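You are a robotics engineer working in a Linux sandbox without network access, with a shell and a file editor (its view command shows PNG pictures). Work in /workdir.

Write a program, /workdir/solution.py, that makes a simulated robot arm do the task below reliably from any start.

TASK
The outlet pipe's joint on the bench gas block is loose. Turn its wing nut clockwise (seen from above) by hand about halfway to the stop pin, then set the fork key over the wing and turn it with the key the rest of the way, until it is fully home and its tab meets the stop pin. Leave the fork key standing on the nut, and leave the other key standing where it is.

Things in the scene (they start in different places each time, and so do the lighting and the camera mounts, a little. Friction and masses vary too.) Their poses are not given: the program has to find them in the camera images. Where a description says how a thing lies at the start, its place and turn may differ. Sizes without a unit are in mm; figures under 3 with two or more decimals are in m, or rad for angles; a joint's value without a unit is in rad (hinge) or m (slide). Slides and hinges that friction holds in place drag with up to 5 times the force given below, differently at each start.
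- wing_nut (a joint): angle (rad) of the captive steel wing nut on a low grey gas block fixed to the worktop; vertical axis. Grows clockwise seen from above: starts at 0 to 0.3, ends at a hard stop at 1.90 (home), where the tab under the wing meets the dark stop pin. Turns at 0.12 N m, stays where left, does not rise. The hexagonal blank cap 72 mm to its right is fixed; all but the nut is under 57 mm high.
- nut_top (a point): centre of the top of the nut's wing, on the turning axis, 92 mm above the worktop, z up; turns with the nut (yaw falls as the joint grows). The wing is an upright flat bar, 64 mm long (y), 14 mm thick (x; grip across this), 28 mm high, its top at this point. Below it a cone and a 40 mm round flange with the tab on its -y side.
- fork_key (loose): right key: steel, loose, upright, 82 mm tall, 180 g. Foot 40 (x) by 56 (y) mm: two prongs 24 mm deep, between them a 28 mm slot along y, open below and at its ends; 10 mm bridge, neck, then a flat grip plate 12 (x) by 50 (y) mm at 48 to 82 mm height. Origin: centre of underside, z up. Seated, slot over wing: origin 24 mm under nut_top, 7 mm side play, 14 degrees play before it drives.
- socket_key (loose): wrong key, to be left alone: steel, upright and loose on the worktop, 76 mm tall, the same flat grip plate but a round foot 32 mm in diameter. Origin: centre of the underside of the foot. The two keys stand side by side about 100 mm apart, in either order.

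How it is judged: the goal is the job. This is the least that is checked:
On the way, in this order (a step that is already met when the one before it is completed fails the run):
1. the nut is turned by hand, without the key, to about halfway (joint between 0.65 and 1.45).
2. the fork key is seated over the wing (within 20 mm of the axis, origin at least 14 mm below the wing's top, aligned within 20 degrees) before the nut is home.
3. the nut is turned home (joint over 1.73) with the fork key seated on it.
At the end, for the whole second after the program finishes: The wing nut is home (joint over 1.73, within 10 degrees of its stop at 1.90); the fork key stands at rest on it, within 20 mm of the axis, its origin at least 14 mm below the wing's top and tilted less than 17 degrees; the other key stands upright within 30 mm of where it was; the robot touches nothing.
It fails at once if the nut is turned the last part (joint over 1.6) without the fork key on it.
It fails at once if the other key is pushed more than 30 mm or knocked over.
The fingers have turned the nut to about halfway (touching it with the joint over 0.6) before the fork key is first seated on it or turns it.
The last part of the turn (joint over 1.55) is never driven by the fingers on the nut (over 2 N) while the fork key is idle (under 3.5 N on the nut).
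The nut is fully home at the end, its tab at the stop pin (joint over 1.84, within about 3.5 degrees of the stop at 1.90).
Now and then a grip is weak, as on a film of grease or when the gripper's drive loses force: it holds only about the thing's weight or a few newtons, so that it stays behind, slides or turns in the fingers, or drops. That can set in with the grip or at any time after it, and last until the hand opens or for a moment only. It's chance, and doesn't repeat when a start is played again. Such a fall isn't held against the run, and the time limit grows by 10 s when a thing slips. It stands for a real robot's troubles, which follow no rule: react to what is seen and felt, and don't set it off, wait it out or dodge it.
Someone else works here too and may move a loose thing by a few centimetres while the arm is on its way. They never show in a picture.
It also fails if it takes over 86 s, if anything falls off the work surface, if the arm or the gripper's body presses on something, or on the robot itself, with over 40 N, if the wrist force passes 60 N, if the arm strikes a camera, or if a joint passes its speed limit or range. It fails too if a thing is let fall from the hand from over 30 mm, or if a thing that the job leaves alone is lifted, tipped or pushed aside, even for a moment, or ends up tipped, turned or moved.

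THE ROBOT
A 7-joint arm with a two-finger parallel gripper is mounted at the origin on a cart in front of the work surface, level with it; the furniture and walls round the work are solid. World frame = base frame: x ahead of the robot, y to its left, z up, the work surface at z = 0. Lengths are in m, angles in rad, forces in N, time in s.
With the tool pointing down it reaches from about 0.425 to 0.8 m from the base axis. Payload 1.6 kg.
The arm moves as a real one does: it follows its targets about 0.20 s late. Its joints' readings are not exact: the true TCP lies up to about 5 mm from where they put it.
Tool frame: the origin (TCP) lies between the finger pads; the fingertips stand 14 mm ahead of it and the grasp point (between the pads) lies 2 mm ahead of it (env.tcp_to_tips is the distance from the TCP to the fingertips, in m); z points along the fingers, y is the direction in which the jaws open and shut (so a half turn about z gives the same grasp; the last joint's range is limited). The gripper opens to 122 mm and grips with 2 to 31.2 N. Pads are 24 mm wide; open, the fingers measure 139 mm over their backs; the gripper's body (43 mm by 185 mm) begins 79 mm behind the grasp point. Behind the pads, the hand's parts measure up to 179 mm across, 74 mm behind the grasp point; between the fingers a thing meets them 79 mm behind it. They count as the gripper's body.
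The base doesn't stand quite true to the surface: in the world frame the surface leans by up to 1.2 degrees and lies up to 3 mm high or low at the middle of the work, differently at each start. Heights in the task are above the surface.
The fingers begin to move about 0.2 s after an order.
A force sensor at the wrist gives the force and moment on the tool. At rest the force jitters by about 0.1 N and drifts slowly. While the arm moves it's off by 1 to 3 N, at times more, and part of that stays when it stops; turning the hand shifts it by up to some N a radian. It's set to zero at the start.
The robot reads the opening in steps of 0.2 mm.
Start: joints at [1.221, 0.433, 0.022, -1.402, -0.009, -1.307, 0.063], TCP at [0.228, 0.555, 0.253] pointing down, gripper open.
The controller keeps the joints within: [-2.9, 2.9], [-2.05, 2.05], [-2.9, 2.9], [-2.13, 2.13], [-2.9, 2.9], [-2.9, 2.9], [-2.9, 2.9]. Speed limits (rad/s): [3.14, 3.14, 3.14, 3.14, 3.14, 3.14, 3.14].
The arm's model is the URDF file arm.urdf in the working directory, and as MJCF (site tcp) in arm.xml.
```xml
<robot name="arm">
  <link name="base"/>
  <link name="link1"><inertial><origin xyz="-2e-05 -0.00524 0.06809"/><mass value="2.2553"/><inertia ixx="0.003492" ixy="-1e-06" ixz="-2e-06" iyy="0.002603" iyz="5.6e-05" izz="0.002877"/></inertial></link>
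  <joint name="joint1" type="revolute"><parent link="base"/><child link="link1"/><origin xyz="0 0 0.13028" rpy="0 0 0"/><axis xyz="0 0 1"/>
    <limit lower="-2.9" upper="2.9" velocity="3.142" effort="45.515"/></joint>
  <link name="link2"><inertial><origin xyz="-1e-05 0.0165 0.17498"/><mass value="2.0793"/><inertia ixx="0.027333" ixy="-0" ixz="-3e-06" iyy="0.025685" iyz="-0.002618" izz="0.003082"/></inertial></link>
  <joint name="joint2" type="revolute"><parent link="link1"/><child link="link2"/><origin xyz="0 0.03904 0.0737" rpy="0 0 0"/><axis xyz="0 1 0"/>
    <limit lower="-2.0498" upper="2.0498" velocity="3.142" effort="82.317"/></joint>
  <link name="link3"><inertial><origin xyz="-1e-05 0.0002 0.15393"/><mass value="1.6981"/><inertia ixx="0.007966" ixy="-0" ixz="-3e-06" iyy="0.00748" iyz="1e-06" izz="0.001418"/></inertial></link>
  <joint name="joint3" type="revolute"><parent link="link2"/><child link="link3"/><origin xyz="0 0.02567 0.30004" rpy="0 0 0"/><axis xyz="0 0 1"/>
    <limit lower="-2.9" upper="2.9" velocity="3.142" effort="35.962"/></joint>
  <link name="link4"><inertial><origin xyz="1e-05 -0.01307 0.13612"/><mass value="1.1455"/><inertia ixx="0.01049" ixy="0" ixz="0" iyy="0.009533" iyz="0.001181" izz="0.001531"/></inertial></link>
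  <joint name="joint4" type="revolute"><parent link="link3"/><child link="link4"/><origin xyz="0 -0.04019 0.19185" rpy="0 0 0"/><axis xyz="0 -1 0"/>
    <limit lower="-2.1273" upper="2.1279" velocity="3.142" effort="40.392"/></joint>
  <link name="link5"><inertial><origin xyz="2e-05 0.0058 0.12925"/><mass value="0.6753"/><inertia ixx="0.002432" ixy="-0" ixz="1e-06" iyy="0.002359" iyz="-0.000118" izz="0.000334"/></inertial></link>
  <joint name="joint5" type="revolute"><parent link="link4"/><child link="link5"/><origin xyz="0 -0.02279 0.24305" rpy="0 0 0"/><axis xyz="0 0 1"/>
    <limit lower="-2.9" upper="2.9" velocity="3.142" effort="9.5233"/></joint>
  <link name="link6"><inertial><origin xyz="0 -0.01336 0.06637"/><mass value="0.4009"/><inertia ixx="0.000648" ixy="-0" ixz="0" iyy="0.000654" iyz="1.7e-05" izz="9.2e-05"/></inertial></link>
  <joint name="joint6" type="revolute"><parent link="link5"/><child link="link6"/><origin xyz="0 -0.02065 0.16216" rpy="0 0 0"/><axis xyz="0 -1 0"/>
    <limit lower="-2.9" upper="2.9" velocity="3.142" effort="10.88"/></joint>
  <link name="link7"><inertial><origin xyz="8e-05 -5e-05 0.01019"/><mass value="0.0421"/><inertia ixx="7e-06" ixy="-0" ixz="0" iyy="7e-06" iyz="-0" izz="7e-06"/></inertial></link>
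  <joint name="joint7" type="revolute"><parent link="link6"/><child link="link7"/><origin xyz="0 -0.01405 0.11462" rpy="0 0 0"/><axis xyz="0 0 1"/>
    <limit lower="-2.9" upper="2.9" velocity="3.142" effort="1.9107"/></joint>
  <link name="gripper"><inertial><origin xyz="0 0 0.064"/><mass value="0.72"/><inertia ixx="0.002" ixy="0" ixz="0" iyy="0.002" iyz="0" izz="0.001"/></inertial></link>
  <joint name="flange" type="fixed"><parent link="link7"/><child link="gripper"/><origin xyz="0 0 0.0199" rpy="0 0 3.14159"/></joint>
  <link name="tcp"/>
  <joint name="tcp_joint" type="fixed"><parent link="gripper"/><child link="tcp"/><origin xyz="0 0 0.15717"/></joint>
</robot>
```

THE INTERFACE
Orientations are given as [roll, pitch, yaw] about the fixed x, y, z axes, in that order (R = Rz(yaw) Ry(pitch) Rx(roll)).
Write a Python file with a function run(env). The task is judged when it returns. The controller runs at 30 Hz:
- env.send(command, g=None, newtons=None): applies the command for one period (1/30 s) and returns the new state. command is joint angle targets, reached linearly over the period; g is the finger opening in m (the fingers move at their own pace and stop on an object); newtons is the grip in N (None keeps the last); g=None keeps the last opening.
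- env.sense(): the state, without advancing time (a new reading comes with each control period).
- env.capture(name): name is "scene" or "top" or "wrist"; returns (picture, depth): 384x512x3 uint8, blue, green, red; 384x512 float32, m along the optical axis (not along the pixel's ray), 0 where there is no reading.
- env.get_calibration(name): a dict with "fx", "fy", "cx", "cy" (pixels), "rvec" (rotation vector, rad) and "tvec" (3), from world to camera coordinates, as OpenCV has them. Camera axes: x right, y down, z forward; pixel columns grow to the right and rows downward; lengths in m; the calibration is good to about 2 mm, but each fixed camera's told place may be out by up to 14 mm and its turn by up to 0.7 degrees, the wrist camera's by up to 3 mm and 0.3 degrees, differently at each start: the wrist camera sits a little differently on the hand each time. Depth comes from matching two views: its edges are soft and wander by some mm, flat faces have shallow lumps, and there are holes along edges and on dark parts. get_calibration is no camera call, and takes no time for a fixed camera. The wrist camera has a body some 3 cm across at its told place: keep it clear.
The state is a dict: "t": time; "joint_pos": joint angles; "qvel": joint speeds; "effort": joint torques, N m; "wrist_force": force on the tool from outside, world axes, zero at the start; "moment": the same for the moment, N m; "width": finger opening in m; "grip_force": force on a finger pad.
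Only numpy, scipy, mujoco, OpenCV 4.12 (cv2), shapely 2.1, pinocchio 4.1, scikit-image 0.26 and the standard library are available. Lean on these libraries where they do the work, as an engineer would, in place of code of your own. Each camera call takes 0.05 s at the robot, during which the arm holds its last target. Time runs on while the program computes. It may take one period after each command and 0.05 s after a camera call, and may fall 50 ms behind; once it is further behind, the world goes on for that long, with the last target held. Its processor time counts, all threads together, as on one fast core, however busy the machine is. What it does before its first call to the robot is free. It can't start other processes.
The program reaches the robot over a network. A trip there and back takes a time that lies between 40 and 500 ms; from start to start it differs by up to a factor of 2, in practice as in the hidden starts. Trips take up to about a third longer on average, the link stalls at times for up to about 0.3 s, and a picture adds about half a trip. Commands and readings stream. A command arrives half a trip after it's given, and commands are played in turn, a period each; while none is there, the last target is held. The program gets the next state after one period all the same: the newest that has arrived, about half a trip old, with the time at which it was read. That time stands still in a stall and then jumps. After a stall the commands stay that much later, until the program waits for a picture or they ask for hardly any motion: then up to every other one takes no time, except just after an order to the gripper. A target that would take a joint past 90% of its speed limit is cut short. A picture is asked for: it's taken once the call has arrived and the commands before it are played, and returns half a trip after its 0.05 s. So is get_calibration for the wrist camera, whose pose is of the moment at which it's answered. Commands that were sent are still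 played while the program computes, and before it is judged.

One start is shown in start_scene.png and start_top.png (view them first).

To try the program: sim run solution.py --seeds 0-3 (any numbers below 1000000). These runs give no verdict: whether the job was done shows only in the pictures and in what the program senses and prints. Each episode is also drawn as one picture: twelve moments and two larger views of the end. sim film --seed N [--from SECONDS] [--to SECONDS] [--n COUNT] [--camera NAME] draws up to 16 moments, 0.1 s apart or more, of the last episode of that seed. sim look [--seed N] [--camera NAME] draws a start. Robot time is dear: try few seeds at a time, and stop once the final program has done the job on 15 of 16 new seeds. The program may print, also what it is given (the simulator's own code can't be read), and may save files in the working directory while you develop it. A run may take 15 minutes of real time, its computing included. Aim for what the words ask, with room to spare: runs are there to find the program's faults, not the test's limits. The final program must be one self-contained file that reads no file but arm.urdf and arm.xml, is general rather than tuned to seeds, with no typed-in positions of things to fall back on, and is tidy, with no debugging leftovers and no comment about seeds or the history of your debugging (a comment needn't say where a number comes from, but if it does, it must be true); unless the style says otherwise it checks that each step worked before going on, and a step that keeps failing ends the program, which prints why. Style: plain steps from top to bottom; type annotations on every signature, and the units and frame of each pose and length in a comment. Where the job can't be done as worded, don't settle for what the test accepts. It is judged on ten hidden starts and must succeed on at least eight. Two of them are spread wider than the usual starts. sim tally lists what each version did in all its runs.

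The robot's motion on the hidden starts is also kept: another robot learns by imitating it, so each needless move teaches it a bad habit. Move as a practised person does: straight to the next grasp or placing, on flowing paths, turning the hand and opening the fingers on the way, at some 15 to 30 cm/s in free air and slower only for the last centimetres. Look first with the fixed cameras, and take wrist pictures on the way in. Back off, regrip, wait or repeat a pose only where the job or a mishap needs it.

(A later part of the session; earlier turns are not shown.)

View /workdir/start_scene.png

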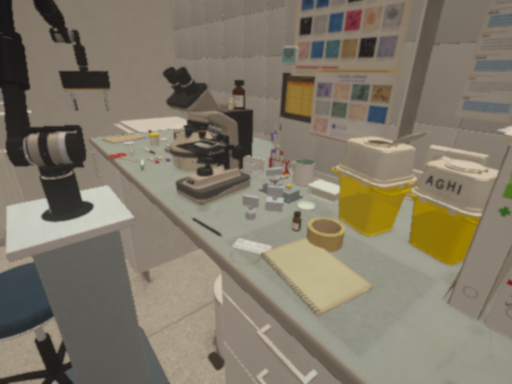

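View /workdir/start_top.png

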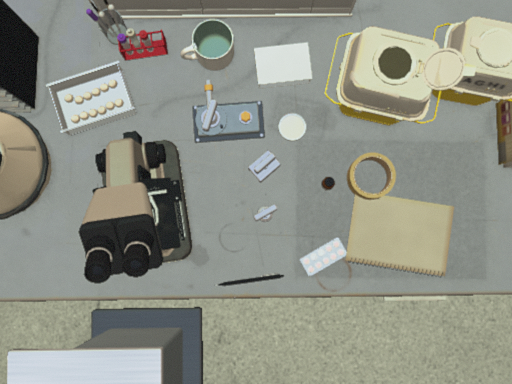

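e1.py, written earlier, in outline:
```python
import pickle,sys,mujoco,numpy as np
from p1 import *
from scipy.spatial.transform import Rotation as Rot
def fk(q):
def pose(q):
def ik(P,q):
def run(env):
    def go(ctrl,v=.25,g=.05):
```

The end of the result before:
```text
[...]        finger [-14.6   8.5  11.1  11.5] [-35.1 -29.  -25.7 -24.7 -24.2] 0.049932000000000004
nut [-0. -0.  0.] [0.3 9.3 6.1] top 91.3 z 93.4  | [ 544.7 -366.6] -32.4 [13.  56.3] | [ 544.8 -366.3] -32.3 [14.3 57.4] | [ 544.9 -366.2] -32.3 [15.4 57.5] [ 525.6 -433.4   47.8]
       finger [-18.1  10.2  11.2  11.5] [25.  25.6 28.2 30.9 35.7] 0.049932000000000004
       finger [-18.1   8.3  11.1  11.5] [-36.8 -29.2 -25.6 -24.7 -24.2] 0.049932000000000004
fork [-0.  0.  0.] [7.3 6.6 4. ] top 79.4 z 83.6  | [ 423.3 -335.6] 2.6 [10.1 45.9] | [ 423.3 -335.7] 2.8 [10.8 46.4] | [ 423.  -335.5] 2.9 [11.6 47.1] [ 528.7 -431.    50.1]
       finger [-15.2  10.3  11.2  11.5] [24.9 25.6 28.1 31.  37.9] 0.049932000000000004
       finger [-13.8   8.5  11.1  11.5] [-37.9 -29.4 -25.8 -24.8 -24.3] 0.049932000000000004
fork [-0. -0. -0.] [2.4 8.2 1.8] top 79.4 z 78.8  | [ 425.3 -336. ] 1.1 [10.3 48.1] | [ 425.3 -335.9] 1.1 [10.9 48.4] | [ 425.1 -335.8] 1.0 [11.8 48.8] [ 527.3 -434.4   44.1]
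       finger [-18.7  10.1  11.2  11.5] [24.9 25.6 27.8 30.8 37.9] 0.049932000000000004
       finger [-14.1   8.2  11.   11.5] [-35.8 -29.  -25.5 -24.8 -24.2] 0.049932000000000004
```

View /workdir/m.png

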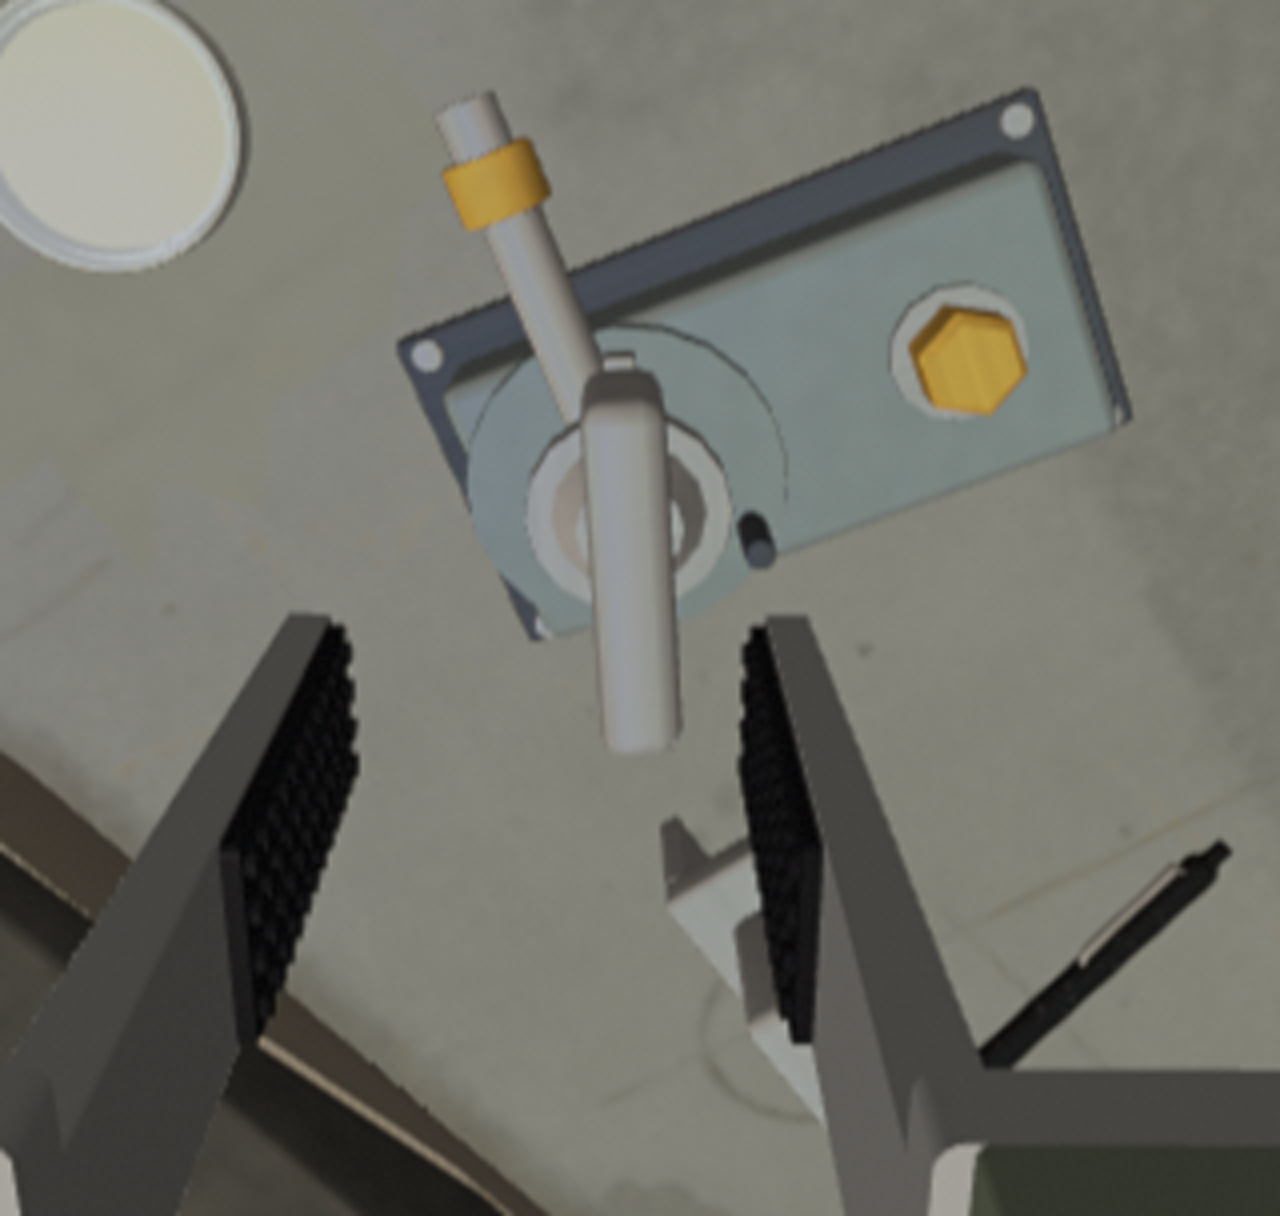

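```bash
cd /workdir; cat > e2.py <<'E'
import sys
sys.path.insert(0,'/workdir')
from e1 import *
from scipy.interpolate import BPoly
def T_of(q):
    p,R=fk(q);T=np.eye(4);T[:3,:3]=R;T[:3,3]=p;return T
def C_of(k):
    T=np.eye(4);T[:3,:3]=cv2.Rodrigues(k['rvec'])[0];T[:3,3]=k['tvec'];return np.linalg.inv(T)
def meas(dep,k,T,guess):
    L=cloud(dep,{**k,'rvec':np.zeros(3),'tvec':np.zeros(3)})
    P=L@T[:3,:3].T+T[:3,3];ok=dep>0
    near=ok&(np.linalg.norm(P[...,:2]-guess,axis=2)<.06)&(P[...,2]<.11)&(P[...,2]>.068)
    top=np.percentile(P[near][:,2],75)
    m=near&(P[...,2]>top-.008); lab,_=ndimage.label(m);m=lab==np.argmax(np.bincount(lab[m]))
    g=np.unique(np.round(P[m][:,:2]/.001),axis=0)*.001
    w,v=np.linalg.eigh(np.cov(g.T));return np.r_[g.mean(0),top,np.arctan(v[1,1]/v[0,1])]
def run(env):
    log=[];pics=[]
    top=env.capture('top');cal=env.get_calibration('top');wc=env.get_calibration('wrist');s0=env.sense()
    mount=np.linalg.inv(T_of(s0['joint_pos']))@C_of(wc)
    c,o=bars(*top,cal)
    o=[b for b in o if b[0][0]<.7 and b[5]>.018]
    nut=max(o,key=lambda b:b[7])
    q=np.array(s0['joint_pos']);cur=pose(q);tag=''
    def go(ctrl,v=.25,g=None):
        nonlocal q,cur
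        C=np.array([cur]+ctrl);t=np.linspace(0,1,200)[:,None]
        P=BPoly(C[:,None,:],[0,1])(t[:,0]);s=np.r_[0,np.cumsum(np.linalg.norm(np.diff(P,axis=0)*[1,1,1,.15],axis=1))]
        n=max(1,int(s[-1]/v*30));vel=np.convolve(np.ones(n),np.hanning(14));ss=np.cumsum(vel)/vel.sum()*s[-1]
        for x in ss:
            cur=np.array([np.interp(x,s,P[:,i]) for i in range(4)]);q=ik(cur,q);st=env.send(q,g);log.append((cur,q,st,tag))
    def hold(n,g=None,N=None):
        for _ in range(n):log.append((cur,q,env.send(q,g,N),tag))
    def pic():
        hold(18);im=env.capture('wrist');b=env.sense();pics.append((im,b,len(log)));return meas(im[1],wc,T_of(b['joint_pos'])@mount,nut[0])
    G=np.r_[nut[0],.17,nut[1]]
    go([np.r_[.35,.2,.62,.8],np.r_[G[0]-.03,G[1]-.1,.8,G[3]],G],g=.06);pic()
    rng=np.random.default_rng(0)
    for i in range(16):
        go([G+np.r_[rng.uniform(-.015,.015,3),rng.uniform(-.05,.05)]],.15);pic()
    go([G+[0,0,.02,0]]);go([G]);W=pic();go([W+[0,0,.06,0]]);W=pic();print(W)
    go([W-[0,0,.009,0]],.08);hold(10)
    tag='close';hold(45,0.,31.)
    a=np.array([np.cos(W[3]),np.sin(W[3]),0,0]);b=np.array([-np.sin(W[3]),np.cos(W[3]),0,0])
    tag='push'
    for d in (b,-b,-b,b):
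        go([cur+d*.002],.01);hold(15)
    tag='turn';go([cur-[0,0,0,.75]],.08);hold(25)
    tag='open';hold(30,.05);go([cur+[0,0,.07,0]]);print(pic())
    pickle.dump(dict(log=log,pics=pics,wc=wc,s0=s0,nut=nut,mount=mount),open(f'data/e2_{abs(cal["tvec"][0]):.5f}.pkl','wb'))
E
sim run e2.py --seeds 1
```

```text
seed 1: ran (50.06 s, 0.1 s of it while the program computed)
  peaks (forces smoothed over 0.04 s; joint_speed as a share of its limit): {'wrist_N': 5.45, 'joint_speed': 0.42}
  printed:
    [ 0.5792402  -0.39873704  0.09334974 -0.1243389 ]
    [ 0.58080893 -0.39913275  0.09374505 -0.84075572]
seed 1 drawn, picture: /workdir/pics/film_11_1.png
1 run
```

```bash
cd /workdir; cat > a3.py <<'E'
from e2 import *
import glob
np.set_printoptions(precision=2,suppress=True,linewidth=190)
d=pickle.load(open(glob.glob('data/e2*')[0],'rb'));log=d['log']
Q=np.array([l[2]['joint_pos'] for l in log]);C=np.array([l[1] for l in log])
def play(Q,b):
    x=Q[0].copy();o=[]
    for q in Q: x=np.clip(x,q-b,q+b);o.append(x-q)
    return np.array(o)
pics=d['pics'][:-1]
W=np.array([meas(im[1],d['wc'],T_of(b['joint_pos'])@d['mount'],d['nut'][0]) for im,b,i in pics])
pl=play(C,np.full(7,.004))
for w,(im,b,i) in zip(W,pics): print(w*1e3,(b['joint_pos']-C[i-1])*1e3,pl[i-1]*1e3,b['effort'][:4])
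print(W.std(0)*1e3)
from scipy.optimize import least_squares
def res(x):
    pl=play(C,abs(x));E=[]
    for w,(im,b,i) in zip(W,pics):
        q=b['joint_pos'];E.append((T_of(q+pl[i-1])@np.linalg.inv(T_of(q))@np.r_[w[:3],1])[:3])
    E=np.array(E);return np.r_[((E-E.mean(0))*1e3).ravel(),x*100]
r=least_squares(res,np.full(7,.002),diff_step=.05);print(r.x*1e3,res(r.x)[:-7].reshape(-1,3).std(0))
for cur,q,st,tag in log[::3]:
    if tag: print(tag,round(st['t'],2),cur*1e3,(pose(st['joint_pos'])-cur)*1e3,st['wrist_force'],st['moment'],round(st['width']*1e3,1),round(st['grip_force'],1),round(st['effort'][6],2))
E
python a3.py
```

```text
[ 578.71 -396.27   93.21 -136.82] [ 0.44 -0.07  0.19  0.16 -0.01 -0.06 -0.01] [-4. -4.  0.  4.  4. -4. -4.] [  1.89 -15.71  -0.88   5.82]
[ 579.45 -396.66   93.4  -124.07] [-0.15 -0.06  0.2  -0.1  -0.11 -0.01  0.01] [ 1.39 -4.    0.   -4.    4.   -4.   -4.  ] [ -1.48 -16.05  -1.53  10.55]
[ 580.23 -395.91   93.46 -135.02] [-1.   -0.01 -0.49  0.2  -0.19  0.13  0.26] [-4.    4.    0.   -4.    3.33  4.    4.  ] [  0.32 -31.43  -1.76  10.11]
[ 580.56 -396.69   93.31 -146.48] [-0.01  0.05 -0.5   0.06 -0.06 -0.05 -0.02] [ 1.23  4.    0.    4.    2.92  4.   -4.  ] [ -1.49 -30.95  -0.62   5.85]
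[ 579.61 -398.2    93.51 -130.46] [-4.04  0.   -0.17 -0.03 -0.12 -0.07  0.07] [ 4.   -4.    0.   -4.    3.79  4.    4.  ] [  2.32 -16.24   0.08  10.74]
[ 579.37 -397.17   93.64 -138.94] [-0.64 -0.05 -0.1   0.03 -0.43 -0.14  0.09] [-4.    4.    0.    4.    3.83 -4.    4.  ] [  0.97 -31.92   0.02   5.82]
[ 579.91 -395.09   93.3  -140.18] [-2.64  0.3   1.75 -0.01  0.42  0.38  0.79] [ 4.    4.    0.    4.    3.05 -3.05  4.  ] [ -0.38 -31.19  -1.5    5.75]
[ 580.03 -395.82   93.39 -129.14] [-0.58  0.05 -0.84 -0.11 -0.34 -0.    0.12] [-4.   -4.    0.   -4.    3.17  4.    4.  ] [  0.07 -15.73   0.19  10.78]
[ 579.81 -396.44   93.36 -138.53] [ 0.04  0.15  0.07  0.08 -0.34 -0.02 -0.04] [-4.   -4.    0.    4.    3.31 -4.   -4.  ] [  1.75 -16.29   0.09   5.85]
[ 579.41 -396.37   93.41 -135.29] [-0.14 -0.04  0.05 -0.01  0.01 -0.08  0.07] [ 4.    4.    0.    4.    2.91 -4.   -2.46] [ -1.49 -30.66  -0.07   5.77]
[ 580.56 -396.39   92.42 -135.29] [ 0.01 -2.39  0.04 -0.02 -0.06 -0.06 -0.05] [-4.    0.31  0.   -4.    2.8   4.   -4.  ] [  1.87 -15.42  -0.23  10.6 ]
[ 578.42 -398.25   93.38 -127.63] [-4.16 -0.22 -0.24 -0.11 -0.25 -0.11 -0.03] [ 4.   -4.    0.   -4.    3.47  0.81  4.  ] [  1.82 -15.47  -0.53  10.73]
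[ 579.89 -396.18   93.3  -134.39] [-0.23 -0.08  0.04  0.04 -0.06 -0.08  0.09] [-4.    4.    0.    4.    3.29 -4.    4.  ] [  1.54 -30.97  -0.65   5.75]
[ 579.81 -396.5    93.3  -134.97] [-0.11  0.26  0.02 -0.4  -0.07  0.18 -0.02] [ 4.    4.    0.    4.    2.58  4.   -4.  ] [ -1.49 -30.81  -0.71   5.8 ]
[ 580.49 -397.06   93.43 -127.37] [ 0.03 -0.05  0.12 -0.2   0.15 -1.38  0.1 ] [ 4.  -4.   0.  -4.   4.   4.  -1.6] [ -1.39 -16.32  -1.1   10.84]
[ 580.27 -396.97   93.36 -141.39] [-1.25  0.02 -0.08  0.04 -0.32 -0.08 -0.17] [-4.    4.    0.    4.    3.32 -4.   -4.  ] [  2.37 -31.15  -1.32   5.76]
[ 578.65 -397.68   93.35 -126.58] [-1.17  0.05 -0.24 -0.04  0.42  0.09 -0.08] [ 4.   -4.    0.   -4.    3.73  1.26  4.  ] [  0.84 -15.88  -0.87  10.54]
[ 579.19 -396.77   93.15 -132.99] [-0.94 -0.01 -0.43  0.08 -0.13 -0.07  0.07] [-3.86 -4.    0.    4.    3.3  -4.   -4.  ] [  1.95 -15.72   0.45   5.83]
[ 579.24 -398.74   93.35 -124.34] [-3.78 -0.08  0.04 -0.03 -0.43 -1.09  0.04] [ 4. -4.  0. -4.  4. -4.  4.] [  1.56 -16.5   -0.59  10.6 ]
[0.62 0.88 0.24 5.95]
[ 0.49  0.21  1.05  0.28  0.95  0.   -1.64] [0.59 0.73 0.23]
close 37.27 [ 579.24 -398.74   84.35 -124.34] [0.57 0.69 0.82 1.17] [-2.12  0.37  0.22] [ 0.01  0.05 -0.01] 60.0 0.0 -0.08
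close 37.37 [ 579.24 -398.74   84.35 -124.34] [0.45 0.41 0.46 0.83] [-1.77  0.67  0.27] [ 0.01  0.04 -0.01] 60.0 0.0 -0.08
close 37.47 [ 579.24 -398.74   84.35 -124.34] [0.29 0.18 0.3  0.44] [-1.85  0.23  0.25] [ 0.01  0.04 -0.02] 60.0 0.0 -0.08
close 37.57 [ 579.24 -398.74   84.35 -124.34] [0.22 0.12 0.2  0.31] [-1.74  0.3   0.06] [ 0.02  0.04 -0.01] 60.0 0.0 -0.08
close 37.67 [ 579.24 -398.74   84.35 -124.34] [0.15 0.09 0.1  0.25] [-1.76  0.26  0.1 ] [ 0.01  0.04 -0.01] 59.3 0.0 -0.08
close 37.77 [ 579.24 -398.74   84.35 -124.34] [0.12 0.08 0.05 0.21] [-1.83  0.07  0.04] [ 0.01  0.05 -0.01] 45.0 0.0 -0.08
close 37.87 [ 579.24 -398.74   84.35 -124.34] [0.12 0.1  0.01 0.22] [-1.95  0.2  -0.03] [ 0.02  0.05 -0.01] 26.0 0.0 -0.08
close 37.97 [ 579.24 -398.74   84.35 -124.34] [ 0.08 -0.07 -0.   -3.38] [-2.21  0.73  0.05] [-0.13  0.04 -0.06] 14.0 30.9 -0.07
close 38.07 [ 579.24 -398.74   84.35 -124.34] [ 0.09 -0.06  0.01 -2.25] [-2.17  0.9  -0.11] [-0.11  0.04 -0.05] 14.0 30.8 -0.08
close 38.17 [ 579.24 -398.74   84.35 -124.34] [ 0.09 -0.07  0.01 -2.46] [-1.72  0.78  0.1 ] [-0.1   0.04 -0.07] 14.0 30.9 -0.08
close 38.27 [ 579.24 -398.74   84.35 -124.34] [ 0.09 -0.07  0.01 -2.58] [-1.85  0.62  0.03] [-0.12  0.05 -0.07] 14.0 30.9 -0.08
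close 38.37 [ 579.24 -398.74   84.35 -124.34] [ 0.09 -0.07  0.   -2.6 ] [-1.9   0.56  0.14] [-0.1   0.05 -0.06] 14.0 30.9 -0.08
close 38.47 [ 579.24 -398.74   84.35 -124.34] [ 0.09 -0.07 -0.   -2.61] [-1.89  0.63  0.05] [-0.11  0.04 -0.06] 14.0 30.9 -0.09
close 38.57 [ 579.24 -398.74   84.35 -124.34] [ 0.1  -0.06  0.01 -2.59] [-1.67  0.43  0.07] [-0.11  0.04 -0.08] 14.0 30.9 -0.08
close 38.66 [ 579.24 -398.74   84.35 -124.34] [ 0.08 -0.07 -0.01 -2.61] [-1.8   0.66  0.09] [-0.11  0.04 -0.07] 14.0 30.9 -0.08
push 38.77 [ 579.24 -398.74   84.35 -124.34] [ 0.09 -0.07  0.01 -2.61] [-1.7   0.69  0.22] [-0.11  0.04 -0.07] 14.0 30.9 -0.08
push 38.87 [ 579.25 -398.68   84.35 -124.34] [ 0.08 -0.12  0.   -2.61] [-1.73  0.76 -0.13] [-0.1   0.05 -0.07] 14.0 30.9 -0.08
push 38.97 [ 579.29 -398.33   84.35 -124.34] [ 0.04 -0.47  0.   -2.61] [-1.69  0.51  0.11] [-0.1   0.04 -0.08] 14.0 30.9 -0.08
push 39.07 [ 579.38 -397.62   84.35 -124.34] [-0.05 -1.19  0.   -2.61] [-1.73  0.6   0.06] [-0.1   0.04 -0.07] 14.0 30.9 -0.08
push 39.17 [ 579.46 -396.99   84.35 -124.34] [-0.13 -1.82 -0.   -2.63] [-1.82  0.74 -0.09] [-0.1   0.04 -0.08] 14.0 30.9 -0.1
push 39.27 [ 579.49 -396.77   84.35 -124.34] [-0.16 -2.03 -0.   -2.62] [-1.72  0.69  0.09] [-0.11  0.03 -0.07] 14.0 30.9 -0.14
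push 39.37 [ 579.49 -396.75   84.35 -124.34] [-0.16 -2.05 -0.01 -2.54] [-1.5   0.54  1.14] [-0.09  0.04 -0.08] 14.0 30.9 -0.16
push 39.47 [ 579.49 -396.75   84.35 -124.34] [-0.18 -2.05 -0.04 -2.55] [-1.61  0.67  2.07] [-0.07  0.03 -0.09] 14.0 30.9 -0.15
push 39.57 [ 579.49 -396.75   84.35 -124.34] [-0.17 -2.03 -0.05 -2.53] [-1.46  0.76  2.98] [-0.05  0.03 -0.09] 14.0 30.9 -0.13
push 39.67 [ 579.49 -396.75   84.35 -124.34] [-0.19 -2.03 -0.07 -2.56] [-1.37  0.83  3.73] [-0.04  0.03 -0.09] 14.0 30.9 -0.13
push 39.77 [ 579.49 -396.75   84.35 -124.34] [-0.19 -2.03 -0.07 -2.55] [-1.33  0.79  4.23] [-0.03  0.03 -0.1 ] 14.0 30.9 -0.13
push 39.85 [ 579.49 -396.75   84.35 -124.34] [-0.19 -2.02 -0.08 -2.52] [-1.37  0.45  4.37] [-0.05  0.06 -0.1 ] 14.0 30.9 -0.13
push 39.97 [ 579.49 -396.77   84.35 -124.34] [-0.19 -1.98 -0.09 -2.45] [-1.51  0.18  4.76] [-0.07  0.08 -0.12] 14.0 30.8 -0.16
push 40.07 [ 579.46 -396.99   84.35 -124.34] [-0.16 -1.74 -0.1  -2.39] [-1.53 -0.14  5.1 ] [-0.1   0.1  -0.12] 14.0 30.8 -0.18
push 40.17 [ 579.38 -397.62   84.35 -124.34] [-0.08 -1.13 -0.07 -2.35] [-1.44 -0.48  5.04] [-0.17  0.06 -0.11] 14.0 30.8 -0.21
push 40.27 [ 579.29 -398.33   84.35 -124.34] [ 0.01 -0.39 -0.08 -2.15] [-1.02 -0.89  4.75] [-0.21 -0.01 -0.13] 14.0 30.8 -0.21
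push 40.37 [ 579.25 -398.68   84.35 -124.34] [ 0.05 -0.04 -0.08 -1.97] [-0.89 -1.3   4.53] [-0.27 -0.07 -0.15] 14.0 30.9 -0.23
push 40.47 [ 579.24 -398.74   84.35 -124.34] [ 0.05  0.02 -0.07 -1.74] [-0.47 -1.36  4.27] [-0.33 -0.15 -0.17] 14.0 30.9 -0.25
push 40.57 [ 579.24 -398.74   84.35 -124.34] [ 0.04  0.03 -0.07 -1.43] [ 0.03 -1.73  3.97] [-0.39 -0.25 -0.18] 14.0 30.9 -0.27
push 40.67 [ 579.24 -398.74   84.35 -124.34] [ 0.03  0.03 -0.07 -1.09] [ 0.56 -2.13  3.54] [-0.47 -0.35 -0.21] 14.0 30.9 -0.3
push 40.77 [ 579.24 -398.74   84.35 -124.34] [ 0.02  0.03 -0.07 -0.75] [ 1.23 -2.27  3.27] [-0.53 -0.45 -0.24] 14.0 30.9 -0.33
push 40.86 [ 579.24 -398.74   84.35 -124.34] [ 0.02  0.03 -0.05 -0.5 ] [ 1.43 -2.79  3.05] [-0.59 -0.53 -0.25] 14.0 30.9 -0.35
push 40.97 [ 579.24 -398.74   84.35 -124.34] [ 0.02  0.04 -0.06 -0.2 ] [ 1.92 -2.98  2.63] [-0.65 -0.62 -0.28] 14.0 30.9 -0.36
push 41.07 [ 579.24 -398.74   84.35 -124.34] [ 0.03  0.04 -0.05  0.01] [ 2.19 -3.13  1.76] [-0.69 -0.65 -0.29] 14.0 30.9 -0.37
push 41.17 [ 579.22 -398.86   84.35 -124.34] [ 0.03  0.15 -0.03  0.16] [ 2.37 -3.33  1.23] [-0.74 -0.68 -0.29] 14.0 30.9 -0.39
push 41.27 [ 579.16 -399.35   84.35 -124.34] [ 0.1   0.66 -0.02  0.26] [ 2.28 -3.32  0.91] [-0.76 -0.69 -0.29] 14.0 30.9 -0.39
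push 41.37 [ 579.07 -400.1    84.35 -124.34] [ 0.19  1.41 -0.02  0.24] [ 2.33 -3.51  1.05] [-0.75 -0.69 -0.3 ] 14.0 30.9 -0.39
push 41.47 [ 579.01 -400.6    84.35 -124.34] [ 0.26  1.9  -0.03  0.26] [ 2.09 -3.35  1.05] [-0.75 -0.69 -0.3 ] 14.0 30.9 -0.39
push 41.57 [ 578.99 -400.72   84.35 -124.34] [ 0.26  2.01 -0.02  0.21] [ 2.38 -3.14  0.86] [-0.73 -0.71 -0.29] 14.0 30.9 -0.38
push 41.67 [ 578.99 -400.72   84.35 -124.34] [ 0.26  1.99 -0.01  0.41] [ 2.18 -2.83 -0.33] [-0.79 -0.71 -0.29] 14.0 30.9 -0.39
push 41.77 [ 578.99 -400.72   84.35 -124.34] [0.28 1.97 0.02 0.33] [ 2.21 -3.01 -1.22] [-0.84 -0.7  -0.29] 14.0 30.9 -0.38
push 41.87 [ 578.99 -400.72   84.35 -124.34] [0.28 1.95 0.   0.17] [ 1.94 -2.68 -0.8 ] [-0.82 -0.65 -0.27] 14.0 30.9 -0.36
push 41.97 [ 578.99 -400.72   84.35 -124.34] [ 0.29  1.93 -0.   -0.02] [ 1.52 -2.1  -0.38] [-0.8  -0.6  -0.25] 14.0 31.0 -0.34
push 42.07 [ 578.99 -400.72   84.35 -124.34] [ 0.29  1.91 -0.   -0.19] [ 1.18 -1.68 -0.22] [-0.76 -0.55 -0.24] 14.0 31.0 -0.31
push 42.17 [ 578.99 -400.72   84.35 -124.34] [ 0.29  1.9  -0.01  0.02] [ 0.96 -1.16  0.22] [-0.65 -0.52 -0.25] 14.0 31.0 -0.28
push 42.27 [ 579.   -400.67   84.35 -124.34] [ 0.29  1.84 -0.01  0.23] [ 0.91 -0.63  0.58] [-0.56 -0.54 -0.26] 14.0 31.0 -0.27
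push 42.36 [ 579.04 -400.32   84.35 -124.34] [ 0.24  1.5  -0.02  0.49] [ 0.95 -0.57  0.64] [-0.51 -0.51 -0.28] 14.0 30.9 -0.26
push 42.47 [ 579.13 -399.6    84.35 -124.34] [ 0.16  0.78 -0.02  0.72] [ 0.66 -0.42  0.71] [-0.48 -0.49 -0.28] 14.0 30.9 -0.25
push 42.57 [ 579.21 -398.98   84.35 -124.34] [ 0.09  0.15 -0.02  0.84] [ 0.32 -0.13  1.14] [-0.41 -0.44 -0.3 ] 14.0 30.9 -0.25
push 42.66 [ 579.24 -398.75   84.35 -124.34] [ 0.07 -0.07 -0.03  0.98] [-0.04  0.21  1.25] [-0.36 -0.37 -0.3 ] 14.0 30.9 -0.24
push 42.77 [ 579.24 -398.74   84.35 -124.34] [ 0.07 -0.08 -0.04  1.19] [-0.54  0.33  1.49] [-0.27 -0.28 -0.29] 14.0 30.9 -0.2
push 42.87 [ 579.24 -398.74   84.35 -124.34] [ 0.09 -0.09 -0.03  1.14] [-1.18  0.69  1.73] [-0.19 -0.18 -0.29] 14.0 30.9 -0.17
push 42.97 [ 579.24 -398.74   84.35 -124.34] [ 0.1  -0.08 -0.04  0.92] [-1.6   0.89  2.09] [-0.1  -0.05 -0.28] 14.0 30.9 -0.16
push 43.07 [ 579.24 -398.74   84.35 -124.34] [ 0.11 -0.09 -0.03  0.75] [-2.    1.25  2.51] [-0.05 -0.01 -0.27] 14.0 30.9 -0.15
push 43.17 [ 579.24 -398.74   84.35 -124.34] [ 0.09 -0.09 -0.05  0.64] [-2.22  1.43  2.52] [-0.06 -0.   -0.28] 14.0 30.9 -0.14
push 43.27 [ 579.24 -398.74   84.35 -124.34] [ 0.1  -0.09 -0.04  0.56] [-2.    1.39  2.93] [-0.06 -0.   -0.26] 14.0 30.9 -0.14
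turn 43.37 [ 579.24 -398.74   84.35 -125.25] [ 0.09 -0.08 -0.06  1.4 ] [-1.88  1.27  3.64] [-0.06  0.   -0.26] 14.0 30.9 -0.14
turn 43.47 [ 579.24 -398.74   84.35 -137.25] [ 0.08 -0.09 -0.07 13.31] [-1.98  1.25  4.17] [-0.05 -0.   -0.26] 14.0 30.9 -0.14
turn 43.57 [ 579.24 -398.74   84.35 -171.85] [ 0.08 -0.07 -0.08 47.88] [-1.95  1.14  4.58] [-0.04  0.   -0.26] 14.0 30.9 -0.14
turn 43.67 [ 579.24 -398.74   84.35 -222.55] [ 0.08 -0.08 -0.08 98.45] [-1.87  1.28  5.09] [-0.04  0.01 -0.25] 14.0 30.9 -0.14
turn 43.76 [ 579.24 -398.74   84.35 -276.12] [  0.09  -0.07  -0.09 151.02] [-2.03  1.14  5.52] [-0.04  0.   -0.19] 14.0 30.9 -0.08
turn 43.86 [ 579.24 -398.74   84.35 -329.7 ] [  0.11  -0.05  -0.09 202.75] [-1.98  0.81  5.37] [-0.06 -0.   -0.01] 14.0 30.9 0.08
turn 43.97 [ 579.24 -398.74   84.35 -383.27] [  0.12  -0.08  -0.09 240.32] [-2.31  0.84  5.59] [-0.1  -0.03  0.29] 13.9 30.9 0.41
turn 44.07 [ 579.24 -398.74   84.35 -436.84] [  0.15  -0.12  -0.08 251.2 ] [-2.68  0.41  5.41] [-0.1  -0.04  0.3 ] 13.9 30.9 0.42
turn 44.17 [ 579.24 -398.74   84.35 -490.41] [  0.12  -0.2   -0.09 255.04] [-2.55  0.78  5.34] [-0.11 -0.02  0.29] 13.9 30.9 0.42
turn 44.26 [ 579.24 -398.74   84.35 -543.98] [  0.11  -0.26  -0.1  261.29] [-3.16  0.96  5.02] [-0.12 -0.02  0.29] 13.9 30.9 0.42
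turn 44.37 [ 579.24 -398.74   84.35 -597.55] [  0.1   -0.34  -0.08 258.32] [-2.96  1.    5.09] [-0.13 -0.04  0.29] 13.9 30.9 0.42
turn 44.47 [ 579.24 -398.74   84.35 -651.12] [  0.07  -0.4   -0.08 259.17] [-2.7   1.34  5.13] [-0.13 -0.04  0.29] 13.9 30.9 0.42
turn 44.57 [ 579.24 -398.74   84.35 -704.7 ] [  0.04  -0.46  -0.08 259.78] [-2.44  1.09  5.06] [-0.14 -0.04  0.29] 13.9 30.9 0.42
turn 44.67 [ 579.24 -398.74   84.35 -758.27] [  0.02  -0.51  -0.08 260.63] [-3.36  1.12  4.59] [-0.15 -0.05  0.29] 13.9 30.9 0.42
turn 44.77 [ 579.24 -398.74   84.35 -810.93] [ -0.02  -0.58  -0.08 260.46] [-3.03  1.39  4.44] [-0.15 -0.04  0.29] 13.9 30.9 0.42
turn 44.87 [ 579.24 -398.74   84.35 -852.5 ] [ -0.06  -0.65  -0.09 248.58] [-2.64  0.73  4.54] [-0.19 -0.03  0.28] 13.9 30.9 0.41
turn 44.97 [ 579.24 -398.74   84.35 -871.47] [ -0.1   -0.71  -0.08 214.08] [-3.08  0.95  3.98] [-0.25 -0.    0.29] 13.9 30.9 0.41
turn 45.07 [ 579.24 -398.74   84.35 -874.34] [ -0.15  -0.77  -0.08 163.99] [-3.5   1.41  4.91] [-0.27  0.04  0.28] 13.9 30.9 0.42
turn 45.17 [ 579.24 -398.74   84.35 -874.34] [ -0.2   -0.82  -0.08 115.01] [-3.17  1.89  4.98] [-0.3   0.05  0.28] 13.9 30.9 0.42
turn 45.27 [ 579.24 -398.74   84.35 -874.34] [-0.24 -0.87 -0.08 78.08] [-3.3   1.96  4.9 ] [-0.33  0.06  0.29] 13.9 30.9 0.43
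turn 45.37 [ 579.24 -398.74   84.35 -874.34] [-0.26 -0.87 -0.07 45.11] [-3.33  1.26  5.26] [-0.46  0.17  0.28] 13.9 31.0 0.41
turn 45.47 [ 579.24 -398.74   84.35 -874.34] [-0.33 -0.95 -0.11 25.09] [-3.23  1.79  5.66] [-0.51  0.22  0.28] 14.0 31.0 0.41
turn 45.57 [ 579.24 -398.74   84.35 -874.34] [-0.32 -0.94 -0.09 19.94] [-3.12  1.43  5.26] [-0.55  0.24  0.29] 14.0 31.0 0.41
turn 45.67 [ 579.24 -398.74   84.35 -874.34] [-0.33 -0.95 -0.09 18.47] [-3.25  1.6   5.31] [-0.54  0.23  0.27] 14.0 31.0 0.41
turn 45.77 [ 579.24 -398.74   84.35 -874.34] [-0.33 -0.95 -0.1  18.02] [-3.32  1.57  5.32] [-0.54  0.24  0.27] 14.0 31.0 0.41
turn 45.87 [ 579.24 -398.74   84.35 -874.34] [-0.33 -0.95 -0.09 17.84] [-3.19  1.54  5.4 ] [-0.55  0.23  0.27] 14.0 31.0 0.41
open 45.97 [ 579.24 -398.74   84.35 -874.34] [-0.33 -0.95 -0.08 17.76] [-3.1   1.7   5.49] [-0.55  0.23  0.27] 14.0 31.0 0.42
open 46.06 [ 579.24 -398.74   84.35 -874.34] [-0.33 -0.95 -0.09 17.71] [-3.27  1.62  5.44] [-0.55  0.23  0.28] 14.0 31.0 0.42
open 46.17 [ 579.24 -398.74   84.35 -874.34] [-0.34 -0.96 -0.1  17.7 ] [-3.43  1.6   5.43] [-0.54  0.24  0.28] 14.0 31.0 0.41
open 46.27 [ 579.24 -398.74   84.35 -874.34] [-0.34 -0.96 -0.08 17.7 ] [-3.21  1.67  5.3 ] [-0.54  0.23  0.28] 14.0 31.0 0.41
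open 46.37 [ 579.24 -398.74   84.35 -874.34] [-0.24 -0.68 -0.22  0.85] [-2.74  0.26  1.67] [-0.29  0.18 -0.03] 14.7 1.0 0.07
open 46.47 [ 579.24 -398.74   84.35 -874.34] [-1.28  0.86 -3.27 -3.82] [-3.07  0.88  0.13] [-0.09  0.11  0.05] 29.1 0.0 -0.01
open 46.57 [ 579.24 -398.74   84.35 -874.34] [ -2.42  -0.37  -2.71 -13.89] [-2.34  1.67  0.21] [ 0.07  0.   -0.03] 45.8 0.0 0.01
open 46.67 [ 579.24 -398.74   84.35 -874.34] [-1.73  0.17 -2.49 -8.27] [-2.71  1.02  0.21] [-0.    0.06 -0.02] 49.4 0.0 0.02
open 46.77 [ 579.24 -398.74   84.35 -874.34] [-2.08  0.88 -3.29 -8.87] [-2.14  0.92 -0.45] [ 0.03  0.04 -0.03] 49.9 0.0 0.01
open 46.87 [ 579.24 -398.74   84.35 -874.34] [-2.96  0.22 -2.55 -9.66] [-2.02  1.06  0.55] [ 0.    0.04 -0.02] 49.9 0.0 0.01
open 46.97 [ 579.24 -398.74   84.35 -874.34] [-3.08  0.66 -2.81 -9.52] [-3.12  1.25  0.4 ] [ 0.03  0.06 -0.03] 49.9 0.0 0.01
open 47.07 [ 579.24 -398.74   85.75 -874.34] [-2.4   0.52 -4.44 -9.18] [-2.43  1.17 -0.1 ] [ 0.    0.04 -0.03] 49.9 0.0 0.01
open 47.17 [ 579.24 -398.74   95.05 -874.34] [ -3.17   0.2  -13.29  -9.9 ] [-2.45  0.97  0.3 ] [-0.01  0.06 -0.03] 49.9 0.0 -0.0
open 47.27 [ 579.24 -398.74  115.34 -874.34] [ -3.     0.77 -33.95  -9.34] [-2.62  1.19 -0.04] [ 0.03  0.05 -0.02] 49.9 0.0 0.01
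open 47.37 [ 579.24 -398.74  137.95 -874.34] [ -3.07   0.38 -56.44  -9.81] [-2.29  0.94  0.26] [ 0.01  0.04 -0.03] 49.9 0.0 -0.02
open 47.47 [ 579.24 -398.74  151.07 -874.34] [ -4.25   0.79 -68.34  -8.53] [-2.16  1.09 -0.16] [ 0.01  0.03 -0.04] 49.9 0.0 -0.07
open 47.57 [ 579.24 -398.74  154.27 -874.34] [ -5.39   0.64 -61.08  -7.37] [-1.72  0.74 -1.01] [ 0.03  0.07 -0.02] 49.9 0.0 -0.07
open 47.67 [ 579.24 -398.74  154.35 -874.34] [ -3.5   -0.91 -40.81  -6.81] [-2.76  0.79  0.9 ] [ 0.01  0.04 -0.02] 49.9 0.0 -0.08
open 47.77 [ 579.24 -398.74  154.35 -874.34] [ -2.6   -1.45 -21.39  -6.28] [-2.39  2.24  1.16] [ 0.02  0.05 -0.04] 49.9 0.0 -0.08
open 47.86 [ 579.24 -398.74  154.35 -874.34] [-2.14 -1.54 -9.53 -5.39] [-2.09  1.15  0.99] [ 0.02  0.04 -0.03] 49.9 0.0 -0.08
open 47.96 [ 579.24 -398.74  154.35 -874.34] [-1.44 -0.78 -3.81 -3.68] [-1.98  1.01  0.4 ] [ 0.02  0.05 -0.03] 49.9 0.0 -0.08
open 48.07 [ 579.24 -398.74  154.35 -874.34] [-1.02 -0.08 -2.1  -1.96] [-2.02  0.67  0.28] [ 0.02  0.05 -0.01] 49.9 0.0 -0.08
open 48.16 [ 579.24 -398.74  154.35 -874.34] [-0.63  0.23 -1.51 -0.94] [-2.28  0.76 -0.04] [ 0.02  0.05 -0.02] 49.9 0.0 -0.08
```

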